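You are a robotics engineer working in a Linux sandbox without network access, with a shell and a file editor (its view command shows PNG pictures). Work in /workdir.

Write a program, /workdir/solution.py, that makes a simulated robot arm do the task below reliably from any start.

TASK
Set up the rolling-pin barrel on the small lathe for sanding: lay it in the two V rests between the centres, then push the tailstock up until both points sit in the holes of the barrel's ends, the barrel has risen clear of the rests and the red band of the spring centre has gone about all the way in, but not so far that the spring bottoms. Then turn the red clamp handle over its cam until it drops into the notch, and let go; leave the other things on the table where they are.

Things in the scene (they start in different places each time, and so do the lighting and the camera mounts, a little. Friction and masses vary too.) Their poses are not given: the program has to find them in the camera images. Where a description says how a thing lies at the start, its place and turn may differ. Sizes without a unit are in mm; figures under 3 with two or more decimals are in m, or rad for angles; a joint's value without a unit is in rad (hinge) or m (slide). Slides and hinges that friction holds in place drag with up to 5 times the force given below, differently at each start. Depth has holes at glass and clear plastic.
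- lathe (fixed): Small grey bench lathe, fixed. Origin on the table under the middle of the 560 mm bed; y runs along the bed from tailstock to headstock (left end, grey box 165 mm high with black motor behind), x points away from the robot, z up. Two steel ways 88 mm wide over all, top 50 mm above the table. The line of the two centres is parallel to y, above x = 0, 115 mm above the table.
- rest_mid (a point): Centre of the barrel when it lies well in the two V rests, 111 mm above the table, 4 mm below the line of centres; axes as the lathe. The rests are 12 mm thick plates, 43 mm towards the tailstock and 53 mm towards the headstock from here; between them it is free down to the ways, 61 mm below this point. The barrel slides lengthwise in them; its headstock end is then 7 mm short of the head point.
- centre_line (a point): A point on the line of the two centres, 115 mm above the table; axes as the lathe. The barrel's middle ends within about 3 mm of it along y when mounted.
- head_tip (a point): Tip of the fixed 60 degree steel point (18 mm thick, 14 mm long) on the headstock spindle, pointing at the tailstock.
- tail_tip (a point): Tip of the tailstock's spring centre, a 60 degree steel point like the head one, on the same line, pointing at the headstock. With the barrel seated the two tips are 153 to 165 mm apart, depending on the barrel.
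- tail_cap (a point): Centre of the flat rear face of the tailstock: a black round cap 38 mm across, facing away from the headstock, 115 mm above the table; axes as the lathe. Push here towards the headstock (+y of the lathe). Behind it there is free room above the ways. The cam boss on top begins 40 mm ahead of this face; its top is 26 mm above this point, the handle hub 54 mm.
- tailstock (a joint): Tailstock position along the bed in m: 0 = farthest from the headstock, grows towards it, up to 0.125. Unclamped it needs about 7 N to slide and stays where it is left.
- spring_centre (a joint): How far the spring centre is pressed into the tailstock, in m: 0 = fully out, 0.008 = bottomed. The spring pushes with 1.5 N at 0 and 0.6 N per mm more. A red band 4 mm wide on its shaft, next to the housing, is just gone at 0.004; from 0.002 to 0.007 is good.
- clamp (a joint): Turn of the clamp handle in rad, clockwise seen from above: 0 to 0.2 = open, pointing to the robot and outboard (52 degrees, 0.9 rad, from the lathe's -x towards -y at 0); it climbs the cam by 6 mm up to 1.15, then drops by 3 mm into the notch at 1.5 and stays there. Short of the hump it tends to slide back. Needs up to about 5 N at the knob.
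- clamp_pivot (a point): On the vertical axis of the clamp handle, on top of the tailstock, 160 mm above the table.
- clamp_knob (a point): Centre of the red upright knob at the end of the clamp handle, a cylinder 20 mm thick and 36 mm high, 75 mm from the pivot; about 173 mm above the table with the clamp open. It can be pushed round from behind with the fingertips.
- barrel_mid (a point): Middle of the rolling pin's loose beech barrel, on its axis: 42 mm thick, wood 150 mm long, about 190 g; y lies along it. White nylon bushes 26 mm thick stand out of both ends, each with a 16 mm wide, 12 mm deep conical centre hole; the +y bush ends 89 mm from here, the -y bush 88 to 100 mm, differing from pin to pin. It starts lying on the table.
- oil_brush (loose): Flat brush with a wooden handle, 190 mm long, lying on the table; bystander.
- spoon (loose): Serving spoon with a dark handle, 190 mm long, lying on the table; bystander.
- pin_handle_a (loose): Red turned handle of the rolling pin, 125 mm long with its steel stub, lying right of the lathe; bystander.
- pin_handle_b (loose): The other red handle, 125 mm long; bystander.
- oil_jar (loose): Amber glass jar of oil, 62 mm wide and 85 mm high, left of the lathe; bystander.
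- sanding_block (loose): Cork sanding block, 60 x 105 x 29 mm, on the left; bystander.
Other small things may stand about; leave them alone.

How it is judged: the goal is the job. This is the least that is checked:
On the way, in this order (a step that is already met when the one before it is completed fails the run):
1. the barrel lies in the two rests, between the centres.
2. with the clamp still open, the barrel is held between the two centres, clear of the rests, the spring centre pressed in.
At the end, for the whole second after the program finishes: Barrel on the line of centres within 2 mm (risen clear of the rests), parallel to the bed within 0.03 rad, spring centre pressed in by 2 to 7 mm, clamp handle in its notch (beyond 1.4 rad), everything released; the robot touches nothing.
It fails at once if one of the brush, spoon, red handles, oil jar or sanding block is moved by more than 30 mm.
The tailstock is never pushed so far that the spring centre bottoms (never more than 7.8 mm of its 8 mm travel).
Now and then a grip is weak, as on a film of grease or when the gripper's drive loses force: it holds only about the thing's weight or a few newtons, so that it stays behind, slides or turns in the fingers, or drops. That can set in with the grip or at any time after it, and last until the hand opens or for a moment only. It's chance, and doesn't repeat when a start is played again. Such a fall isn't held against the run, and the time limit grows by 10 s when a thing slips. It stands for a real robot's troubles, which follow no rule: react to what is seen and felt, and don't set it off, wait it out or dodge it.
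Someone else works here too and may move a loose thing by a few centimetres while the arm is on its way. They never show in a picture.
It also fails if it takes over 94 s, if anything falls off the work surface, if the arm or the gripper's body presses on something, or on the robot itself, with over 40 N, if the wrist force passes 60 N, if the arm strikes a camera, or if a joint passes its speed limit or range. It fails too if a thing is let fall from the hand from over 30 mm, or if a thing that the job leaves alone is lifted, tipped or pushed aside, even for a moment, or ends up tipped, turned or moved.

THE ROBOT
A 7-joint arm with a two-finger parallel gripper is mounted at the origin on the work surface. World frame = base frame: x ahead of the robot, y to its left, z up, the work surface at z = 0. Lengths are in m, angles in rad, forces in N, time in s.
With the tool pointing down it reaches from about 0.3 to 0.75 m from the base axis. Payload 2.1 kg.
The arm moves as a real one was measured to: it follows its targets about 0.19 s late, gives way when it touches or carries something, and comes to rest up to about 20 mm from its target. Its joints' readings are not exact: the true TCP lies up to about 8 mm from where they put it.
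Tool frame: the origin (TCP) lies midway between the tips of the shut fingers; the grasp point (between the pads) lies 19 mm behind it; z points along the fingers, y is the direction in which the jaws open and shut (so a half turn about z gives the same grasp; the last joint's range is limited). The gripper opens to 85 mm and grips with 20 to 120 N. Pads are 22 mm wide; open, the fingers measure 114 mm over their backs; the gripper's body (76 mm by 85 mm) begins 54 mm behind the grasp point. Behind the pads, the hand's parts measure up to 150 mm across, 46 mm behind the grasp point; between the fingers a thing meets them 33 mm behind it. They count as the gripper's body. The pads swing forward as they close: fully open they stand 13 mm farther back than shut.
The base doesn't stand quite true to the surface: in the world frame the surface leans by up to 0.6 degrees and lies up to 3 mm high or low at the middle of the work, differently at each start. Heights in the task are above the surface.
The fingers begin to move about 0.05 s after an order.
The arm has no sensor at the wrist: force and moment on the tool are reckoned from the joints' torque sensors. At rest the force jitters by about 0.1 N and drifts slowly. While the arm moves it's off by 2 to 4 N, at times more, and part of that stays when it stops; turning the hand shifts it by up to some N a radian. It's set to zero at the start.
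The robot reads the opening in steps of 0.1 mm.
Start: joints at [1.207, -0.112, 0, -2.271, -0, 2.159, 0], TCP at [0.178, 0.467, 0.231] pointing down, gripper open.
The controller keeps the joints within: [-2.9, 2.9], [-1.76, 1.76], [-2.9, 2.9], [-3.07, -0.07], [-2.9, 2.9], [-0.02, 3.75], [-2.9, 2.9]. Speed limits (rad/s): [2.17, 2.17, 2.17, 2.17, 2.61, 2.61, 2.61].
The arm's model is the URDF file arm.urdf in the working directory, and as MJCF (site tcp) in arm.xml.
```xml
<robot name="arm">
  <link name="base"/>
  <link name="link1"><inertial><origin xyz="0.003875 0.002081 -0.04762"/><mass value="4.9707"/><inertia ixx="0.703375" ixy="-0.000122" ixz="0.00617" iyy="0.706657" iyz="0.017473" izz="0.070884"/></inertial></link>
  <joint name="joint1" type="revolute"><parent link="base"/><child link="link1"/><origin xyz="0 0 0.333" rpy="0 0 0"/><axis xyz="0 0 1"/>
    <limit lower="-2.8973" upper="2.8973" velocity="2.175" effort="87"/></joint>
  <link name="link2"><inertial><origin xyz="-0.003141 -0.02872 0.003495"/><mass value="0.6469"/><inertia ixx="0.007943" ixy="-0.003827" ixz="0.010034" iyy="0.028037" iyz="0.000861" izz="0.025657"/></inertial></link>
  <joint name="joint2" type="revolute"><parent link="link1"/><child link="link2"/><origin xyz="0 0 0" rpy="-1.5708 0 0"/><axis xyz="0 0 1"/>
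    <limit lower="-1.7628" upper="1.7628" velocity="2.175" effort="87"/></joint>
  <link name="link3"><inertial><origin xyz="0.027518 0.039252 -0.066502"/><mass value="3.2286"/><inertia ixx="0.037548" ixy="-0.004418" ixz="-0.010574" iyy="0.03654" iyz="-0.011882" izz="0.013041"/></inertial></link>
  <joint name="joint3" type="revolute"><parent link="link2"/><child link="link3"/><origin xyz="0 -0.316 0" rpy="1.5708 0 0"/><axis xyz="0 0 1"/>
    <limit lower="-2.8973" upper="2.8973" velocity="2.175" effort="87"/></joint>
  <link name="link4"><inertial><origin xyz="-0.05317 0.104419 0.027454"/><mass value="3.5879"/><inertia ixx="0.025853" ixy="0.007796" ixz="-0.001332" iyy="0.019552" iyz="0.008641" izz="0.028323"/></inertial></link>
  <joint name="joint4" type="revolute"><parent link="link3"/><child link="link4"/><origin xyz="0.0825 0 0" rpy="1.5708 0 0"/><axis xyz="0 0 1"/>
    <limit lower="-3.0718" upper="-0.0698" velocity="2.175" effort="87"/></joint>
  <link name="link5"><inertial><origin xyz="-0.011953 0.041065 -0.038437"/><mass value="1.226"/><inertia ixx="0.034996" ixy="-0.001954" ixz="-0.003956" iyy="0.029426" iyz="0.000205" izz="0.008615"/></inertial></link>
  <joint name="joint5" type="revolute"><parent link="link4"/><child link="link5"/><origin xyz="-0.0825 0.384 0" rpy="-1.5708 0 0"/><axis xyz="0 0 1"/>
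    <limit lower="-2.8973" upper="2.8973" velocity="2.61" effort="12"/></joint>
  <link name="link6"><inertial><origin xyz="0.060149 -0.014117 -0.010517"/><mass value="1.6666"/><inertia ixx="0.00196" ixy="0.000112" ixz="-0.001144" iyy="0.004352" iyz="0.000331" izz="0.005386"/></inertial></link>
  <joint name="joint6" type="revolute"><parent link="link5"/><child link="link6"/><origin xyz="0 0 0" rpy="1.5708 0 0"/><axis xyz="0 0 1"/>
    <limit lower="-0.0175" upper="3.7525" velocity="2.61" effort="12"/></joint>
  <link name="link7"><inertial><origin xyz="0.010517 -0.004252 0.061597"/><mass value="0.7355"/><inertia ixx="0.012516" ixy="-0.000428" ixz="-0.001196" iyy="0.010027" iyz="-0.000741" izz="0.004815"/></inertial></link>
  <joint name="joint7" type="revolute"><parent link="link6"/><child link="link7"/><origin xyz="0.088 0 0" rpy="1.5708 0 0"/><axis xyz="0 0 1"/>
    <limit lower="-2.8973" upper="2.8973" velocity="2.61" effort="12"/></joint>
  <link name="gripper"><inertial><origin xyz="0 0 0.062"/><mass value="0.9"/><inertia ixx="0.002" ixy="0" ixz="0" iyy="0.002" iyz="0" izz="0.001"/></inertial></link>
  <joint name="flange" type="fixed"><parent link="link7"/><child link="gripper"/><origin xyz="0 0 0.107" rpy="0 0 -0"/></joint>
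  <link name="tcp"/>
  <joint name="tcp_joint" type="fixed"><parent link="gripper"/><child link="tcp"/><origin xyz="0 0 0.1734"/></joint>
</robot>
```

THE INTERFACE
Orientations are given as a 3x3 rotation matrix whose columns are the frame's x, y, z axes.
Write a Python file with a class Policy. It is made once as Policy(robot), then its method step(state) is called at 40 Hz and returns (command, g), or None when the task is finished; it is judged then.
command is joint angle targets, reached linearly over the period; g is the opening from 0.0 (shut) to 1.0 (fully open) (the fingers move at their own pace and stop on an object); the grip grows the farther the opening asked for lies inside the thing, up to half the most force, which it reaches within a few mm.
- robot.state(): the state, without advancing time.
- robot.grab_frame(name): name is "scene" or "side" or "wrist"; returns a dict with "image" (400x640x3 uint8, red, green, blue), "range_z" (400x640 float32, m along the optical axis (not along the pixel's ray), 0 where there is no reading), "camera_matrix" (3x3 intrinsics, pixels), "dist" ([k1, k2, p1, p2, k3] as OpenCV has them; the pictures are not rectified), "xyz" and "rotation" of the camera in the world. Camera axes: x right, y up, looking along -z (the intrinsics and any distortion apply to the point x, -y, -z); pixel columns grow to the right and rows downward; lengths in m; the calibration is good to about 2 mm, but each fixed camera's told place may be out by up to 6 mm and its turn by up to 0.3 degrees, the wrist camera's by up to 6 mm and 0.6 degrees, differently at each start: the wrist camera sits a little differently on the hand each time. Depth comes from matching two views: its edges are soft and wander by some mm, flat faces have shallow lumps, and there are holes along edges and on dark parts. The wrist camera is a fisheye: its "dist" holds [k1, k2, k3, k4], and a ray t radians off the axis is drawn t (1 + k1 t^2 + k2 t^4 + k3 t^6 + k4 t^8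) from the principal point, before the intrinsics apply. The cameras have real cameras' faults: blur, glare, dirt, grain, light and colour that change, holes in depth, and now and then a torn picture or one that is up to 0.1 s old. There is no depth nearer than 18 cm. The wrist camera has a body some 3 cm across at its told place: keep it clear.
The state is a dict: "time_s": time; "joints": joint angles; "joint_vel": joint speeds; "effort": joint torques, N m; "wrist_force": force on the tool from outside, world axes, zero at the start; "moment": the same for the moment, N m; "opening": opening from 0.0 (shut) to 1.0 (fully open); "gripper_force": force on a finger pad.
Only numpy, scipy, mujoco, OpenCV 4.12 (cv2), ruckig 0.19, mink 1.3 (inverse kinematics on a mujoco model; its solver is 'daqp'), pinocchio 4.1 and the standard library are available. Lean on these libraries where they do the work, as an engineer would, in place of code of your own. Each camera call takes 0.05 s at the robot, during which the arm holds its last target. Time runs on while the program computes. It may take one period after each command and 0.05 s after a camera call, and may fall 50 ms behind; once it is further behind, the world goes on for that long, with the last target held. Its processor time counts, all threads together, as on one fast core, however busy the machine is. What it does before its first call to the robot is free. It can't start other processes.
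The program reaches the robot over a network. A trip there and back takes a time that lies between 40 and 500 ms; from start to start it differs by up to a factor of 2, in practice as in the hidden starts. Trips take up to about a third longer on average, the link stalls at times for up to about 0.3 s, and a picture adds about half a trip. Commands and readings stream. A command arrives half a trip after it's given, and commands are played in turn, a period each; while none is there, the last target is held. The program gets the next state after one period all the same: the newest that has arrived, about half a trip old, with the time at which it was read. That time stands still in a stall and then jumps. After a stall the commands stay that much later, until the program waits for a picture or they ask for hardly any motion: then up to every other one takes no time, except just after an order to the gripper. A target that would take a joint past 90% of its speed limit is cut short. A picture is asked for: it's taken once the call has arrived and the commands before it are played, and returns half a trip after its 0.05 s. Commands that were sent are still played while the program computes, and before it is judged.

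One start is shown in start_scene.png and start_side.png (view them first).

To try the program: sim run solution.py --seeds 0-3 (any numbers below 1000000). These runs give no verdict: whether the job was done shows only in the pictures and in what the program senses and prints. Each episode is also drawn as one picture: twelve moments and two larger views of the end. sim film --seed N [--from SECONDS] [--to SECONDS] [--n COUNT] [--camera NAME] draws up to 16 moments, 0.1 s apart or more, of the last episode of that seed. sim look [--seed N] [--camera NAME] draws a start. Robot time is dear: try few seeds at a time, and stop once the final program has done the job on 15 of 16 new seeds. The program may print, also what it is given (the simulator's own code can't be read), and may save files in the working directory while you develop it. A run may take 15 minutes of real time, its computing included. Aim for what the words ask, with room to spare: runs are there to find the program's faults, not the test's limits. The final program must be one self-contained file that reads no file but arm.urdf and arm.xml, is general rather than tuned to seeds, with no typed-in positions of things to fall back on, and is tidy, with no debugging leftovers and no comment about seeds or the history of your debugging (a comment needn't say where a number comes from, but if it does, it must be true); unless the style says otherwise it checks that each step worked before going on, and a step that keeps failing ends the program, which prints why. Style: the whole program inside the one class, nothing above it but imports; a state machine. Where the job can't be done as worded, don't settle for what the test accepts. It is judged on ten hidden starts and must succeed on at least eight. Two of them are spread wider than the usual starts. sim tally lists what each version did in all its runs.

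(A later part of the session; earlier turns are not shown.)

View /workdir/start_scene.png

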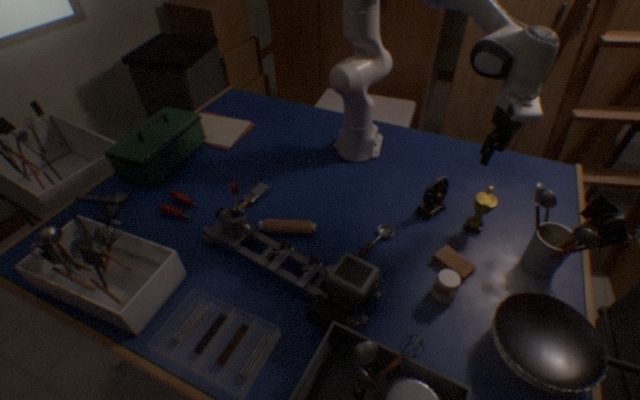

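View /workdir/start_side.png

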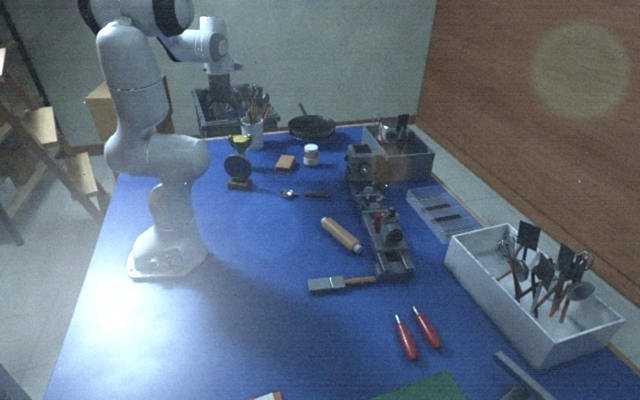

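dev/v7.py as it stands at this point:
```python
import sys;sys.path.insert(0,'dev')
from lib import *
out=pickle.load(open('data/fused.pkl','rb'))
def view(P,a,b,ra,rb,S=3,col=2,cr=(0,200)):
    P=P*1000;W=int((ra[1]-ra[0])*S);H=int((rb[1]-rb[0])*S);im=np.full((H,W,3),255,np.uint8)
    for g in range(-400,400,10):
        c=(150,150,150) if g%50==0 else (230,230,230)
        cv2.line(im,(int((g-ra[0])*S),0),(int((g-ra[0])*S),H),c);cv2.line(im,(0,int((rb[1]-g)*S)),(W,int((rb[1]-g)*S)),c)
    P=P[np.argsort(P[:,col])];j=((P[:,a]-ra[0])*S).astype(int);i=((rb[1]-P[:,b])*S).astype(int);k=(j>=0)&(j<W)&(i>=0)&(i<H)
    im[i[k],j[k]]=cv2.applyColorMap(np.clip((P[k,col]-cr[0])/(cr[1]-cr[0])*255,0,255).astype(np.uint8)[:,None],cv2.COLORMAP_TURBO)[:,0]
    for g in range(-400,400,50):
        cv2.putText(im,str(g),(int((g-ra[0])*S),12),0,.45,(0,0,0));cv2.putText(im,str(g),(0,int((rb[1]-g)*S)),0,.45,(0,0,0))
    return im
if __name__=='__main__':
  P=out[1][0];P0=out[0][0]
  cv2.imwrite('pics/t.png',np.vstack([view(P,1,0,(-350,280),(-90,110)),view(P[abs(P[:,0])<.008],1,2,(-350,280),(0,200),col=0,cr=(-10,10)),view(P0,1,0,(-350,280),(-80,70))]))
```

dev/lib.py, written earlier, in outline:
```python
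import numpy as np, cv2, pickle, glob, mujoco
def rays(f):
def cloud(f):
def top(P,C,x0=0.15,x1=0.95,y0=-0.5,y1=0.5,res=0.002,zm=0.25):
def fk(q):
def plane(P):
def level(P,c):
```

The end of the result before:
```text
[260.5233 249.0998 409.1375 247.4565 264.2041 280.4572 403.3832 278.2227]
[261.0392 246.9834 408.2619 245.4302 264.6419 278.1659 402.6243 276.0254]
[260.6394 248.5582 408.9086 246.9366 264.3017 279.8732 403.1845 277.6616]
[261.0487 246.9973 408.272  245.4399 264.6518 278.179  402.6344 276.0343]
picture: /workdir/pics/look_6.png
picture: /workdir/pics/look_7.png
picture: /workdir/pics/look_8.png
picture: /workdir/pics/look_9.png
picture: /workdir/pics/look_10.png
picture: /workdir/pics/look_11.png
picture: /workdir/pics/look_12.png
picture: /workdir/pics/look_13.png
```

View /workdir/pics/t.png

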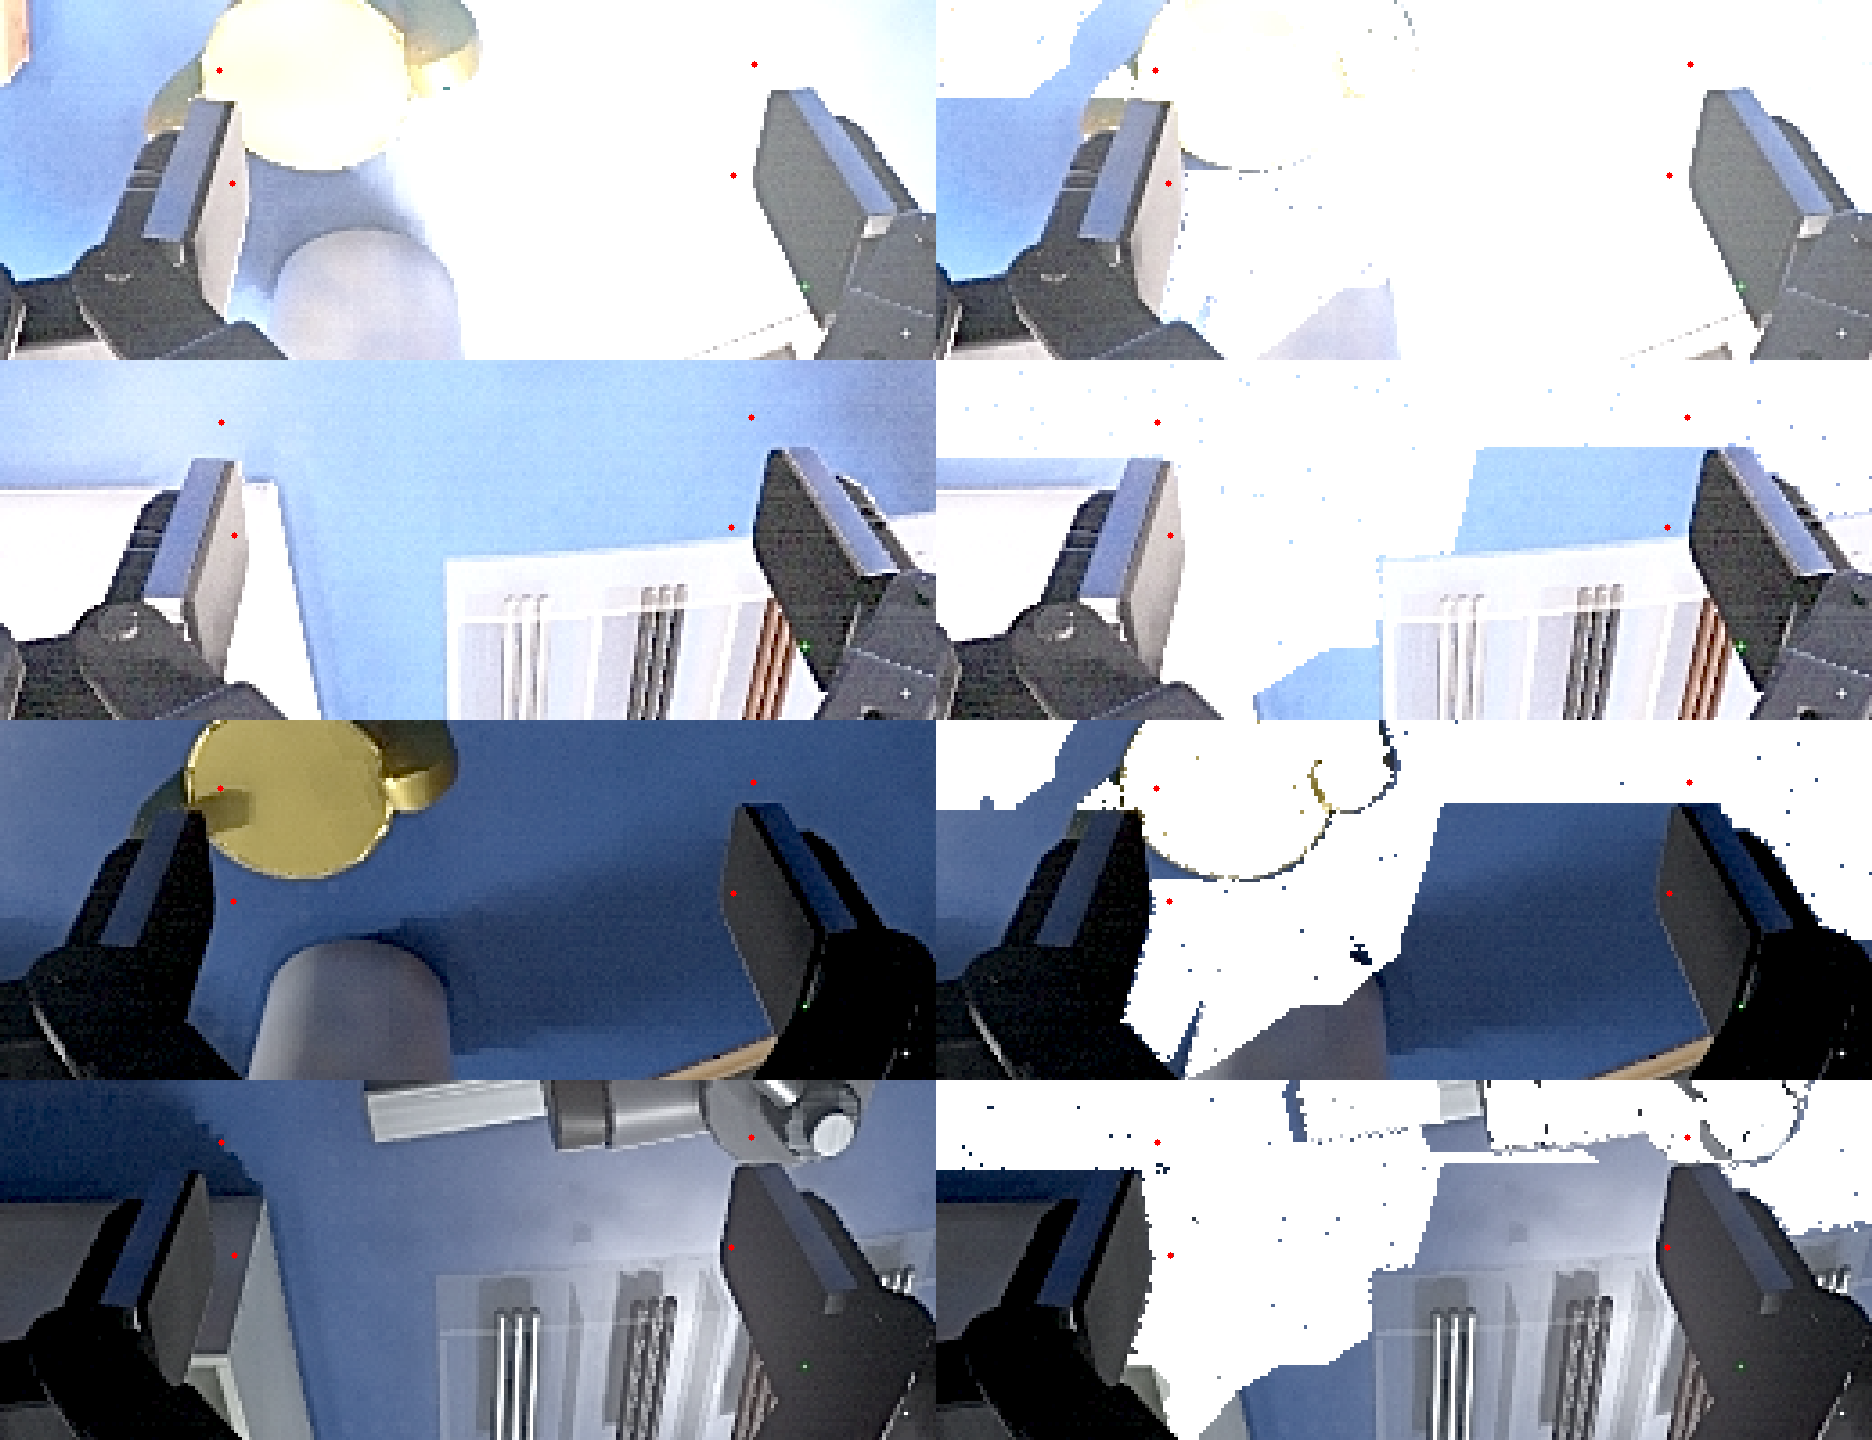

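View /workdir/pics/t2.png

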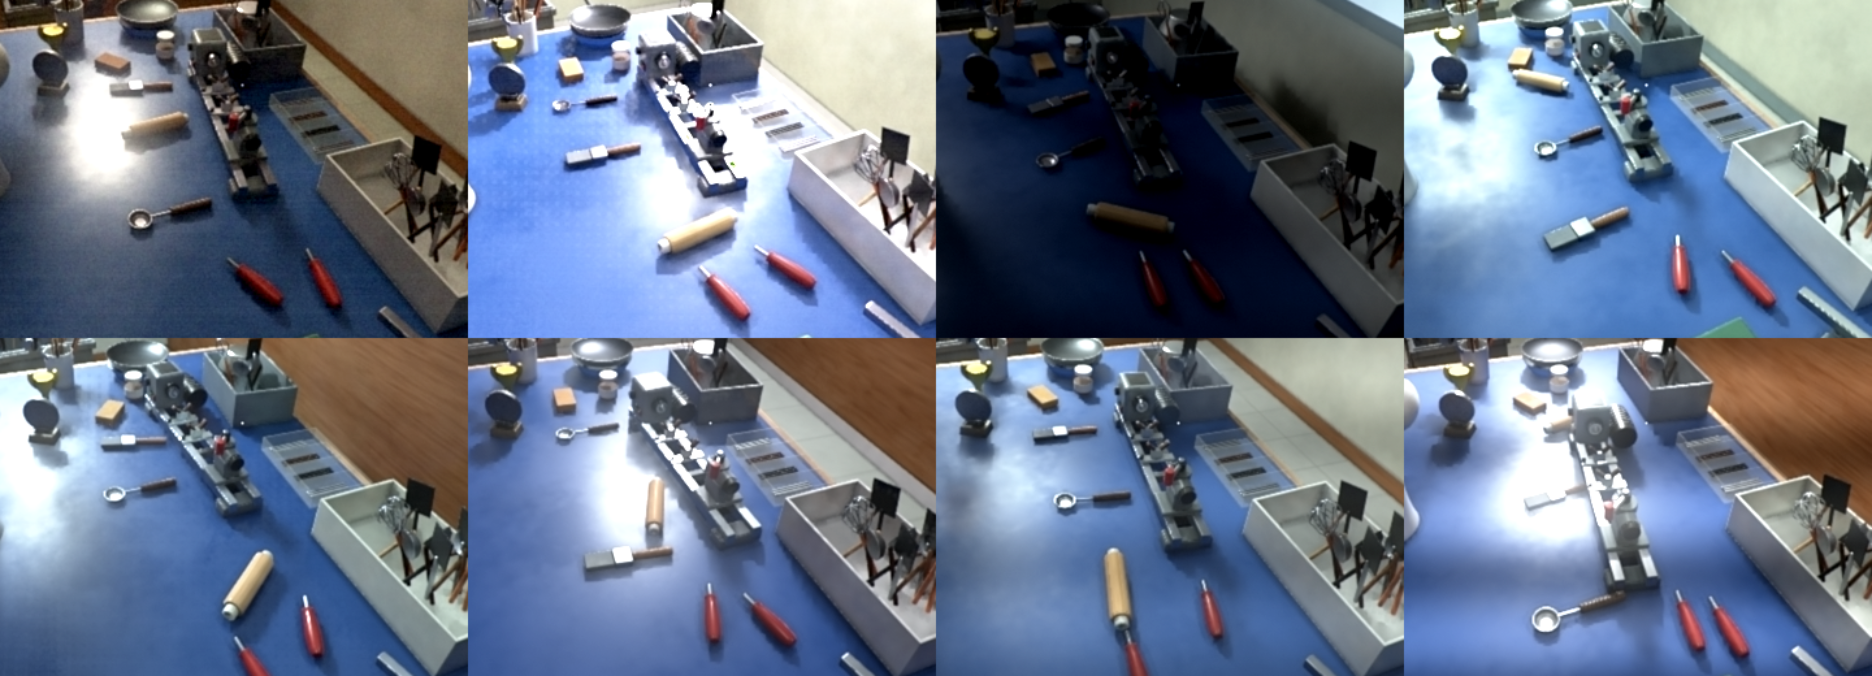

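```bash
cd /workdir; cat > dev/v9.py <<'E'
import sys;sys.path.insert(0,'dev')
from v7 import *
A=out[0][0]-[0,.0016,0];B=out[1][0]-[0,.1826,0]
T=np.vstack([A+[0,.182,0],B+[0,.186,0]])
S=np.vstack([A,B])
r1=np.hstack([view(T[T[:,2]>.055],1,2,(-75,55),(45,200),S=5,col=0,cr=(-50,50)),view(T[(T[:,2]>.055)&(abs(T[:,1]+.01)<.06)],0,2,(-70,50),(45,200),S=5,col=1,cr=(-60,40)),view(S[abs(S[:,1]+.043)<.015],0,2,(-60,60),(0,155),S=5,col=1,cr=(-55,-30))])
r2=np.hstack([view(A[A[:,0]<.04],1,2,(80,250),(20,175),S=5,col=0,cr=(-50,50)),view(A[A[:,1]>.09],0,2,(-65,135),(20,175),S=5,col=1,cr=(90,250))])
cv2.imwrite('pics/t.png',np.vstack([r1,r2]))
E
python dev/v9.py
```

View /workdir/pics/t.png

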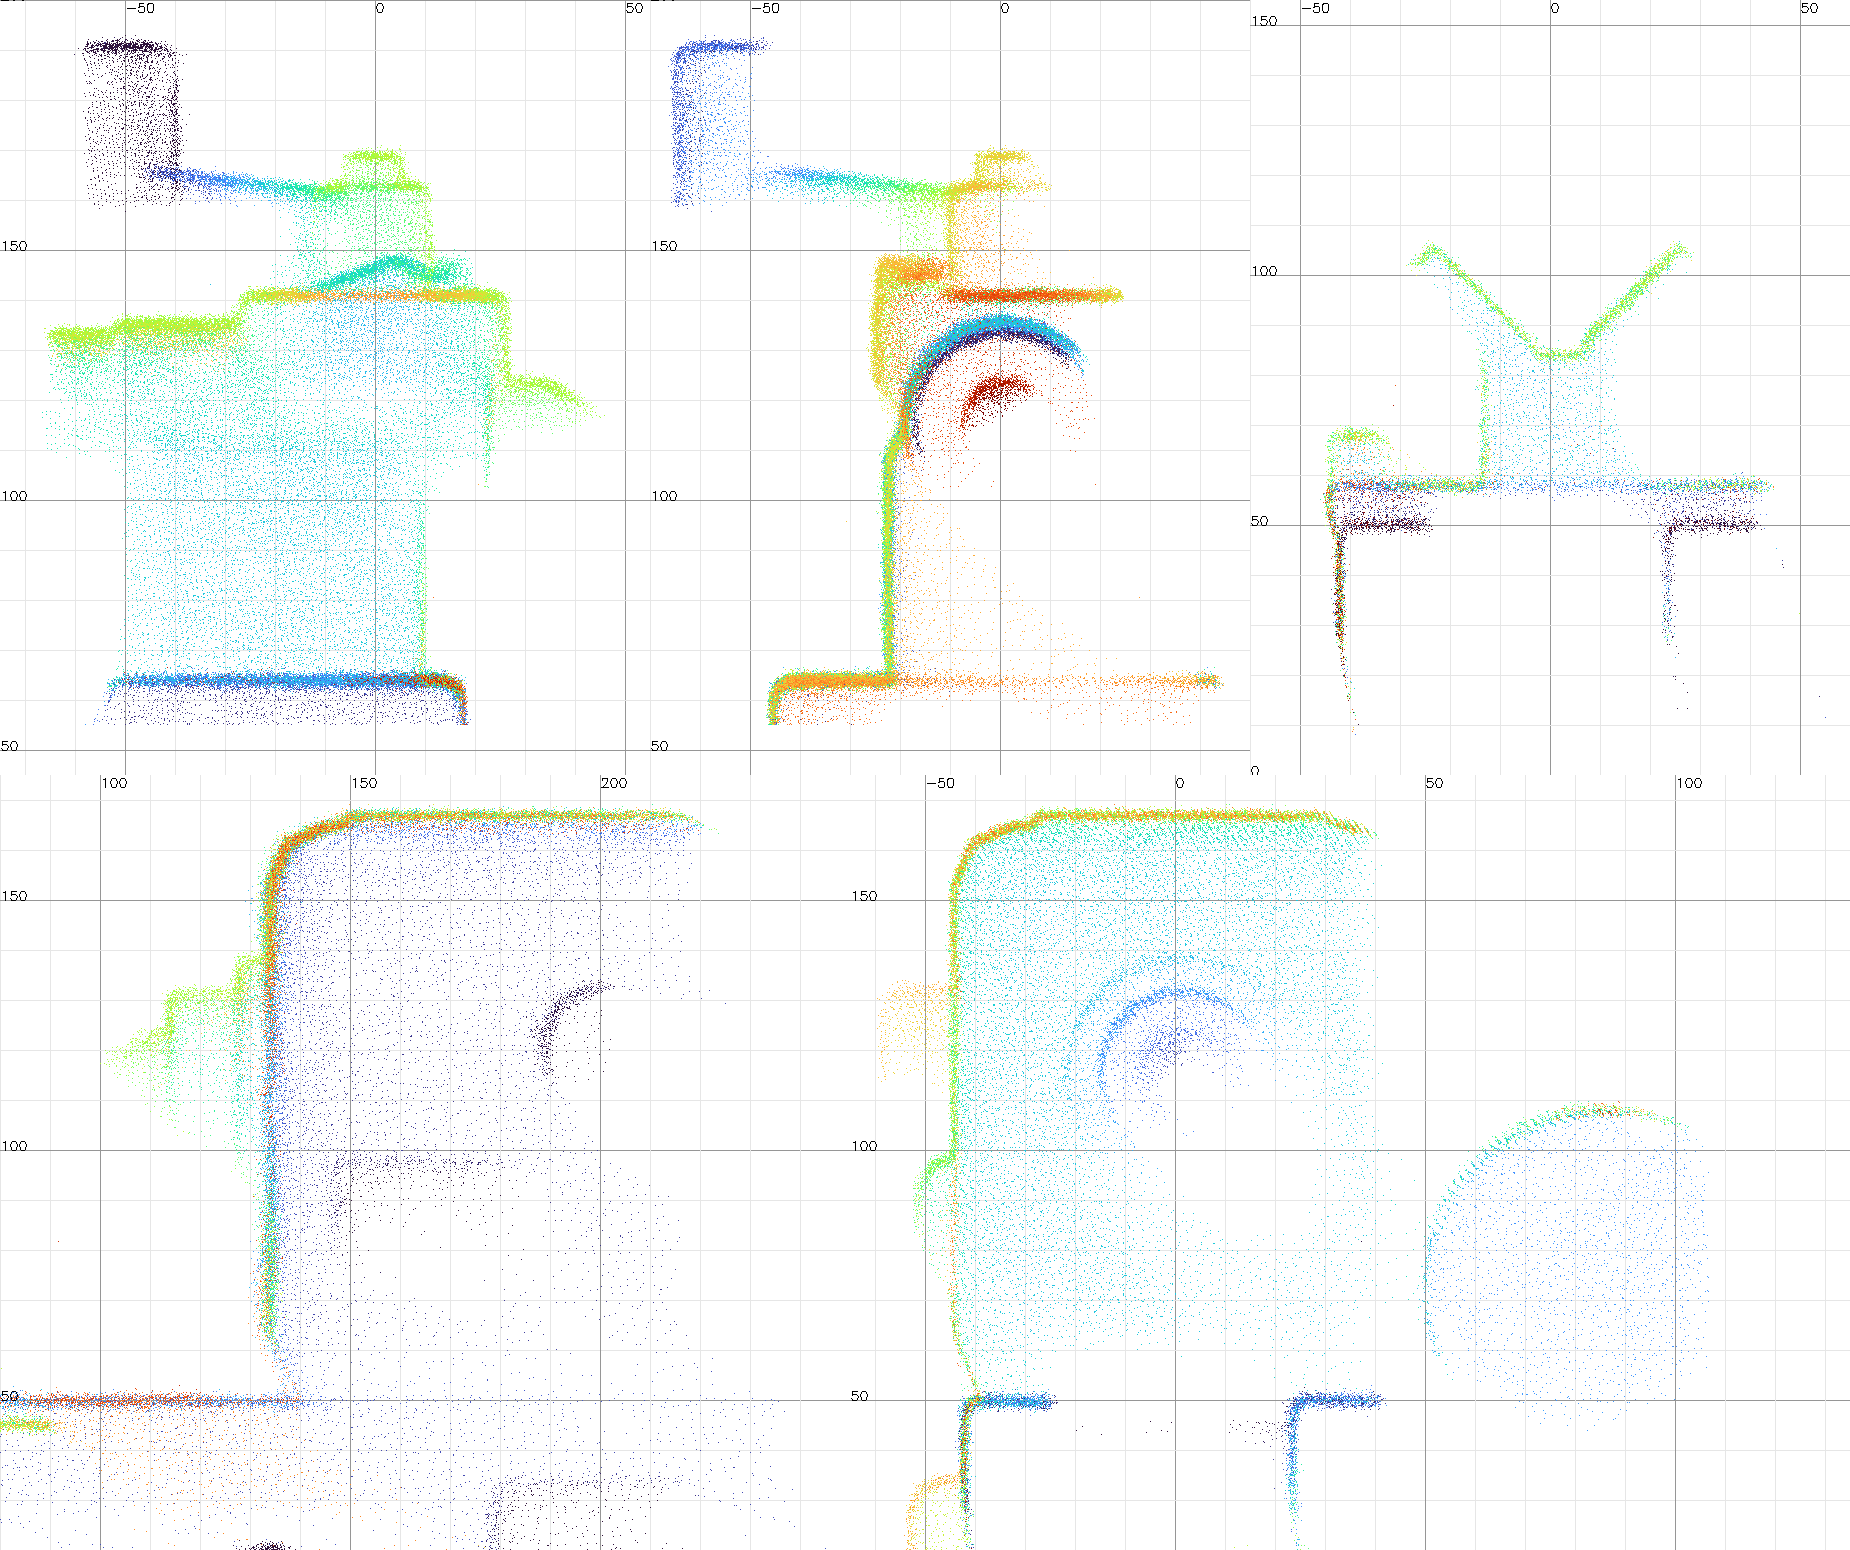

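```bash
cd /workdir; cat > dev/model.py <<'E'
import sys;sys.path.insert(0,'dev')
from lib import *
from scipy.optimize import least_squares
from scipy.spatial.transform import Rotation as Ro
# x0 x1 y0 y1 z0 z1 round (x mirrored)
BED=np.array([[22,44,-310,250,20,50,1],[-45,45,-54,-32,40,58,1],[-45,45,42,64,40,58,1],[-15,15,-48,-38,50,84,1],[-15,15,48,58,50,84,1],[-30,30,-102,-84,20,45,1],[-30,30,78,96,20,45,1],[-46,46,135,228,45,165.5,10]],float)
BCY=np.array([[115,140,17],[128.5,140,24]],float)
TAIL=np.array([[-47,47,-55,18,45,64,3],[-24,24,-51,9.5,50,112,3]],float)
TCY=np.array([[-52,23,21],[-66,-40,19],[0,33,9]],float)
TV=np.array([[118,141,26.5],[130,163,11]],float)
def box(P,b):
    q=np.abs(P-(b[0:6:2]+b[1:6:2])/2)-(b[1:6:2]-b[0:6:2])/2+b[6]
    return np.linalg.norm(np.maximum(q,0),axis=1)+np.minimum(q.max(1),0)-b[6]
def cyl(r,a,c):
    u=r-c[2];v=np.abs(a-(c[0]+c[1])/2)-(c[1]-c[0])/2
    return np.hypot(np.maximum(u,0),np.maximum(v,0))+np.minimum(np.maximum(u,v),0)
def sdf(P,t,M=None):
    B,BC,T,TC,V=M or (BED,BCY,TAIL,TCY,TV)
    P=P*1000;P[:,0]=abs(P[:,0]);Q=P-[0,t*1000,0];r=np.hypot(P[:,0],P[:,2]-115);rv=np.hypot(Q[:,0],Q[:,1])
    return np.min([box(P,b) for b in B]+[cyl(r,P[:,1],c) for c in BC]+[box(Q,b) for b in T]+[cyl(r,Q[:,1],c) for c in TC]+[cyl(rv,Q[:,2],c) for c in V],0)
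def smooth(f):
    z=f['range_z'];k=np.ones((3,3),np.uint8)
    return (cv2.erode(z,k)>0)&(np.abs(cv2.Laplacian(cv2.blur(z,(3,3)),cv2.CV_32F))<.004)
def tf(P,x):
    return (P-[x[0],x[1],0])@Ro.from_euler('z',x[2]).as_matrix()
def fit(Q,x,M=None):
    for lim,sc in((12,4),(4,1)):
        k=abs(sdf(tf(Q,x),x[3],M))<lim;q=Q[k][::3]
        x=least_squares(lambda x:sdf(tf(q,x),x[3],M),x,loss='cauchy',f_scale=sc,x_scale=.001,diff_step=None).x
    return x
def ortho(f,Rl,pl,z,xr,yr,S=8):
    x,y=np.meshgrid(np.arange(xr[0],xr[1],1/S),np.arange(yr[0],yr[1],1/S),indexing='ij')
    uv=proj(f,np.c_[x.ravel(),y.ravel(),np.full(x.size,z)]/1000@Rl.T+pl).reshape(*x.shape,2).astype(np.float32)
    im=cv2.remap(f['image'][...,::-1].copy(),uv[...,0],uv[...,1],cv2.INTER_CUBIC);g=np.log(.4)/np.log(np.clip(im.mean()/255,.02,.75));im=((im/255.)**g*255).astype(np.uint8)
    for g in range(-400,400,2):
        cv2.line(im,(int((g-yr[0])*S),0),(int((g-yr[0])*S),14 if g%10==0 else 6),(0,255,0))
        if g%10==0: cv2.putText(im,str(g),(int((g-yr[0])*S)-10,26),0,.4,(0,255,0));cv2.circle(im,(int((g-yr[0])*S),int(-xr[0]*S)),1,(0,0,255),-1)
    return im
if __name__=='__main__':
    data=[]
    for s,(fn,x0) in enumerate(zip(sorted(glob.glob('data/c1_*')),([.63,.072,-.13,-.182],[.613,.125,.149,-.186]))):
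        for f in pickle.load(open(fn,'rb'))['fr'][3:]:
            P=cloud(f);c=plane(P[f['range_z']>0])[0];Q=level(P[smooth(f)],c);T=tf(Q,x0);Q=Q[(Q[:,2]>.032)&(abs(T[:,0])<.06)&(abs(T[:,1]+.03)<.3)]
            x=fit(Q,np.array(x0));data.append([s,f,c,Q,x])
    M=[BED,BCY,TAIL,TCY,TV]
    for it in range(2):
        pts=[];
        for d_ in data:
            T=tf(d_[3],d_[4]);k=abs(sdf(T,d_[4][3],M))<2.5;pts.append(np.c_[T[k],np.full(k.sum(),d_[4][3])][::5])
        v0=np.concatenate([a.ravel() for a in M]);un=lambda v:[a.reshape(b.shape) for a,b in zip(np.split(v,np.cumsum([a.size for a in M])[:-1]),M)]
        v=least_squares(lambda v:np.concatenate([sdf(p[:,:3].copy(),p[0,3],un(v)) for p in pts]+[(v-v0)*1.5]),v0,loss='soft_l1',max_nfev=6).x
        M=un(v)
        for d_ in data: d_[4]=fit(d_[3],d_[4],M)
    for a in M: print(a.round(1))
    for d_ in data: print(d_[0],d_[4]*1000)
    res=[]
    for s,f,c,Q,x in data:
        Rv=Ro.from_rotvec([-c[1],c[0],0]).as_matrix();Rl=Rv.T@Ro.from_euler('z',x[2]).as_matrix();pl=Rv.T@np.array([x[0]-.5,x[1],0])+[.5,0,c[2]]
        res.append((s,f,Rl,pl,x[3]))
    pickle.dump(res,open('data/res.pkl','wb'))
E
time python dev/model.py; cat > dev/v10.py <<'E'
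import sys;sys.path.insert(0,'dev')
from model import *
res=pickle.load(open('data/res.pkl','rb'));rows=[]
for i in (2,5,7,10,13,15):
    s,f,Rl,pl,t=res[i]
    rows.append(np.hstack([ortho(f,Rl,pl+Rl[:,1]*t,115,(-16,16),(10,60)),ortho(f,Rl,pl,115,(-16,16),(85,135)),ortho(f,Rl,pl,98,(-32,0),(-60,-25)),ortho(f,Rl,pl,98,(-32,0),(35,70))]))
cv2.imwrite('pics/t.png',np.vstack(rows))
E
python dev/v10.py
```

View /workdir/pics/t.png

```text
[[  21.8   44.  -309.4  250.    20.    49.8   -1.2]
 [ -45.    45.4  -52.9  -30.6   43.5   57.9   -0.6]
 [ -45.    45.6   43.1   65.8   41.7   57.9   -0.7]
 [ -15.    15.2  -47.9  -36.4   50.    84.5   -0.3]
 [ -15.    15.4   48.3   57.8   50.    84.6   -0.5]
 [ -30.    30.  -101.9  -86.    20.    44.9   -0.1]
 [ -30.    30.    78.3   95.4   20.    45.     0.9]
 [ -46.    46.5  134.1  230.2   47.9  166.3   16.5]]
[[114.2 140.   16.8]
 [128.4 140.   23.5]]
[[-47.   46.9 -54.7  17.8  48.5  63.9   4.7]
 [-24.   24.  -49.9   9.7  50.  113.8   6.6]]
[[-51.4  22.9  20.6]
 [-65.8 -40.   18.6]
 [  0.   36.6   8.8]]
[[119.  141.   26.7]
 [130.  162.9  11.8]]
0 [ 632.8362   71.3826 -132.5569 -182.0128]
0 [ 629.6633   71.5465 -132.1214 -182.7916]
0 [ 634.3945   72.3847 -132.0882 -182.3049]
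0 [ 628.2882   75.0939 -134.6503 -182.2439]
0 [ 626.475    66.9084 -135.0996 -182.532 ]
0 [ 629.8561   66.5515 -131.762  -181.4518]
0 [ 629.8902   75.05   -134.5842 -182.4988]
0 [ 631.8699   75.7603 -135.4074 -182.0885]
1 [ 618.0071  124.0335  146.3864 -184.8588]
1 [ 614.8529  123.5918  146.2688 -185.2849]
1 [ 619.7668  124.4366  147.5047 -184.9517]
1 [ 619.2023  131.3628  142.5065 -185.3825]
1 [ 607.9904  124.3792  142.8826 -184.9908]
1 [ 611.0688  124.5181  145.917  -185.4682]
1 [ 614.67    126.8179  148.5598 -184.9577]
1 [ 617.308   127.9641  147.834  -185.0683]

real	1m49.493s
user	1m59.414s
sys	0m4.686s
```

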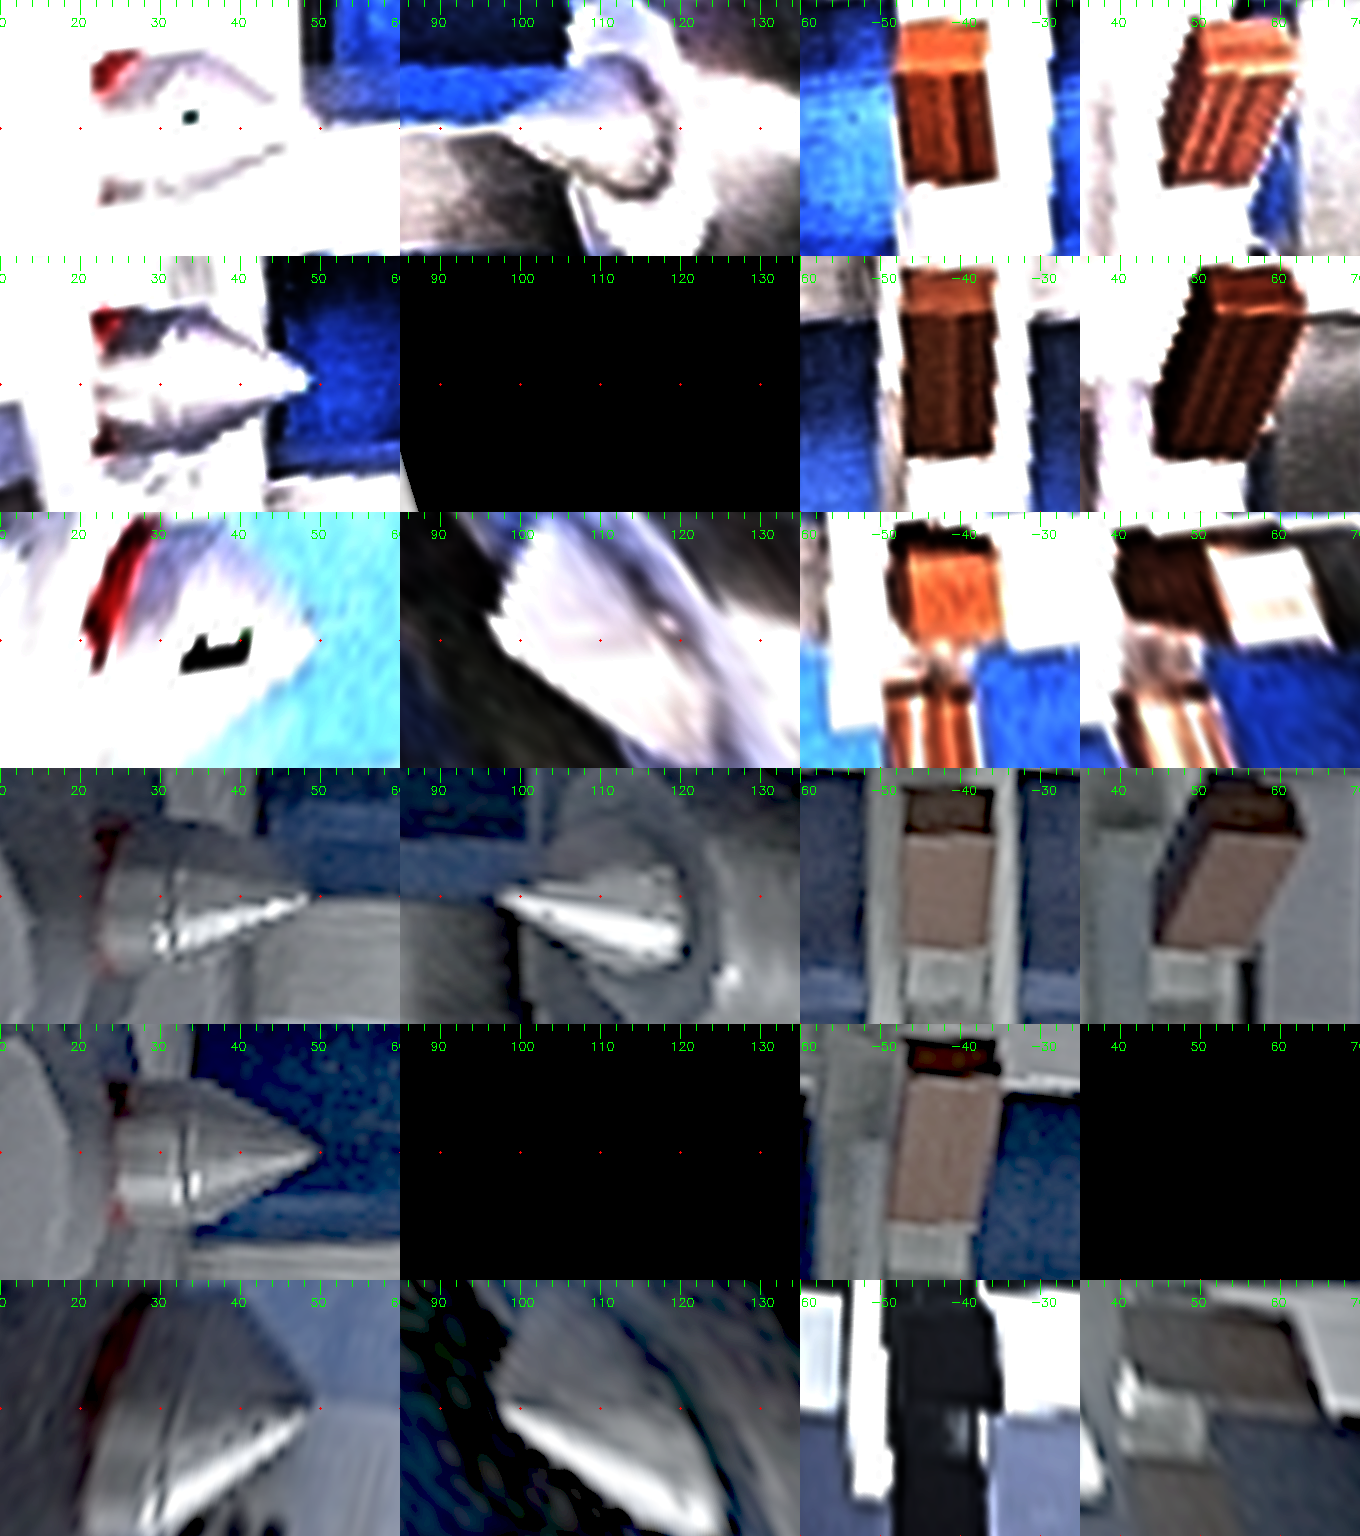

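```bash
cd /workdir; cat > dev/v11.py <<'E'
import sys;sys.path.insert(0,'dev')
from model import *
res=pickle.load(open('data/res.pkl','rb'))
def feats(f):
    h=f['range_z']==0
    h=cv2.morphologyEx(h.astype(np.uint8),cv2.MORPH_OPEN,np.ones((3,3),np.uint8))>0
    return h
for s in (0,1):
  V=[r for r in res if r[0]==s]
  for mode in ('none','off','off+sag'):
    def r(x,show=False):
        e=[]
        for _,f,Rl,pl,t in V:
            q=f['st']['joints'];p,R=fk(q);cp=R.T@(f['xyz']-p);cR=R.T@f['rotation']
            lp=f['rotation'].T@(pl-f['xyz']);lR=f['rotation'].T@Rl
            p,R=fk(q+x[12:19]+x[19]*f['st']['effort']*[1,1,1,1,3,3,3]*1e-2);C=R@Ro.from_rotvec(x[3:6]).as_matrix()@cR
            e.append(np.r_[(p+R@(cp+x[:3])+C@lp-V[0][3]-x[6:9])*1000,300*(Ro.from_matrix(C@lR@V[0][2].T).as_rotvec()-x[9:12])])
        if show: print(np.array(e).round(1))
        return np.r_[np.ravel(e),x[12:19]*(1e5 if mode=='none' else 60),x[19]*(1 if 'sag' in mode else 1e5),x[:3]*100]
    x=least_squares(r,np.zeros(20)).x;print(s,mode,'cam',x[:6]*1000,'\nlathe',x[6:12]*1000,'\nq',x[12:]*1000,r(x).std());
    if mode!='off+sag':r(x,1)
    f=dict(V[1][1]);p,R=fk(f['st']['joints']);f['xyz']=f['xyz']+R@x[:3];f['rotation']=R@Ro.from_rotvec(x[3:6]).as_matrix()@R.T@f['rotation']
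    print(proj(f,p+np.array([[-.011,.0425,-.013],[-.011,-.0425,-.013],[.011,.0425,-.013],[.011,-.0425,-.013]])@R.T).ravel())
  h=feats(V[1][1])
  print([(v,int(240+np.argmin(h[v,240:])-1),int(395+np.argmin(h[v,395:])-1)) for v in range(250,296,2)])
E
python dev/v11.py
```

```text
0 none cam [-2.8523  3.7405  2.1418  8.5091 -4.2202  8.1459] 
lathe [-4.0286 -0.0106 -2.3966  8.7753  3.9391 -7.6564] 
q [ 0.      0.      0.0001 -0.      0.0004 -0.     -0.     -0.    ] 0.879229997812224
[[ 0.  -1.5  0.3 -0.1  0.1 -0.2]
 [-1.6 -1.3 -0.9 -0.6  0.7 -0.1]
 [ 1.2 -0.6  1.4  0.3 -0.5 -0. ]
 [ 1.3 -1.   0.4 -0.8 -0.4 -0.7]
 [-1.5 -0.6 -1.3 -0.3  0.3 -0.9]
 [ 0.5 -0.8  0.3  0.2 -0.7  0.1]
 [-0.8  2.6 -0.6  0.3  0.5  1.1]
 [ 0.8  3.2  0.5  1.  -0.   0.8]]
[266.4588 255.0136 413.6535 251.1412 270.1186 285.7882 407.8835 281.2693]
0 off cam [-2.9629  3.4434  2.034   7.729  -2.1921  9.0241] 
lathe [ -5.0066   3.5474  -5.9576  16.9873   9.146  -12.9829] 
q [ 0.      7.69    0.7126 -0.5425 10.312   1.0568 -0.7184 -0.    ] 0.2165510088654629
[[-0.2 -0.1 -0.  -0.   0.1  0.4]
 [-0.3  0.1  0.  -0.1 -0.   0.3]
 [-0.1  0.1  0.2  0.1 -0.2  0.2]
 [ 0.3  0.3  0.1  0.  -0.  -0.6]
 [ 0.2 -0.  -0.  -0.  -0.  -0.7]
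 [ 0.  -0.4  0.1 -0.  -0.1  0.3]
 [-0.   0.1 -0.2 -0.1  0.2  0.2]
 [ 0.1 -0.  -0.1  0.1  0.  -0. ]]
[266.2931 254.5679 413.3863 250.6819 269.9943 285.301  407.654  280.7928]
0 off+sag cam [-2.9979  3.4577  1.7204  7.7234 -2.3051  8.9576] 
lathe [ -5.2139   3.6636  -5.3636  16.9082   8.8444 -12.6742] 
q [ 0.      5.7534  1.0075 -0.7978 10.2824  1.2676 -0.7207 -2.3005] 0.21365724409799144
[266.4016 254.364  413.2224 250.5036 270.0831 285.0636 407.5136 280.5808]
[(250, 239, 394), (252, 239, 394), (254, 239, 426), (256, 239, 427), (258, 265, 428), (260, 266, 429), (262, 266, 435), (264, 266, 437), (266, 267, 440), (268, 267, 441), (270, 267, 443), (272, 267, 444), (274, 267, 464), (276, 268, 466), (278, 268, 467), (280, 268, 470), (282, 269, 472), (284, 268, 472), (286, 268, 472), (288, 268, 471), (290, 267, 470), (292, 267, 496), (294, 267, 501)]
1 none cam [-1.7369 -3.3019  1.994   2.2223 -4.9288  7.4723] 
lathe [-2.78    4.4475 -2.776   2.4983  4.7363 -7.2688] 
q [ 0.      0.      0.0001 -0.0001  0.0004 -0.0001  0.     -0.    ] 0.8879472492250372
[[-0.1 -1.4  0.3 -0.1  0.1 -0.1]
 [-1.8 -1.4 -1.  -0.5  0.7 -0.1]
 [ 1.3 -0.6  1.4  0.2 -0.4  0.3]
 [ 1.3 -0.8  0.2 -0.7 -0.5 -1.2]
 [-1.3 -0.8 -1.4 -0.2  0.3 -1.1]
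 [ 0.5 -0.5  0.3  0.3 -0.6 -0.2]
 [-0.8  2.3 -0.5  0.3  0.4  1.4]
 [ 0.8  3.3  0.7  0.8  0.1  1.1]]
[255.5296 252.9759 404.1155 250.525  259.8244 283.8527 398.8314 281.0819]
1 off cam [-1.7962 -3.4268  1.6083  1.5426 -2.7803  6.7555] 
lathe [ -3.9945   7.6386  -5.8504  10.684   10.6832 -13.2866] 
q [-0.      7.3163 -0.0783 -1.6752 10.2507  0.9918  0.8625 -0.    ] 0.27634746088684503
[[-0.4  0.  -0.   0.   0.   0.5]
 [-0.3  0.   0.  -0.  -0.1  0.2]
 [ 0.  -0.1  0.2 -0.1 -0.1  0.6]
 [ 0.3  0.5  0.1  0.1 -0.1 -1.1]
 [ 0.3 -0.1  0.   0.   0.  -0.9]
 [ 0.  -0.3  0.1  0.   0.  -0. ]
 [-0.  -0.1 -0.2 -0.1 -0.   0.5]
 [ 0.1  0.1 -0.1  0.   0.1  0.3]]
[255.5249 252.1037 403.7567 249.8314 259.7828 282.9351 398.4784 280.3419]
1 off+sag cam [-1.701  -3.4796  0.9842  1.6157 -2.8542  6.6634] 
lathe [ -4.5098   8.1324  -4.6654  10.6621  10.2433 -12.4246] 
q [-0.      3.1694  0.5681 -2.2374 10.1475  1.3429  0.8718 -4.978 ] 0.26794873382643475
[255.6029 251.4235 403.3592 249.1904 259.827  282.2211 398.1335 279.668 ]
[(250, 239, 402), (252, 239, 405), (254, 239, 417), (256, 256, 419), (258, 256, 420), (260, 256, 425), (262, 257, 427), (264, 257, 430), (266, 257, 431), (268, 257, 433), (270, 258, 433), (272, 258, 435), (274, 258, 462), (276, 258, 465), (278, 259, 466), (280, 259, 467), (282, 259, 469), (284, 258, 469), (286, 259, 468), (288, 259, 449), (290, 257, 468), (292, 257, 488), (294, 257, 492)]
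```

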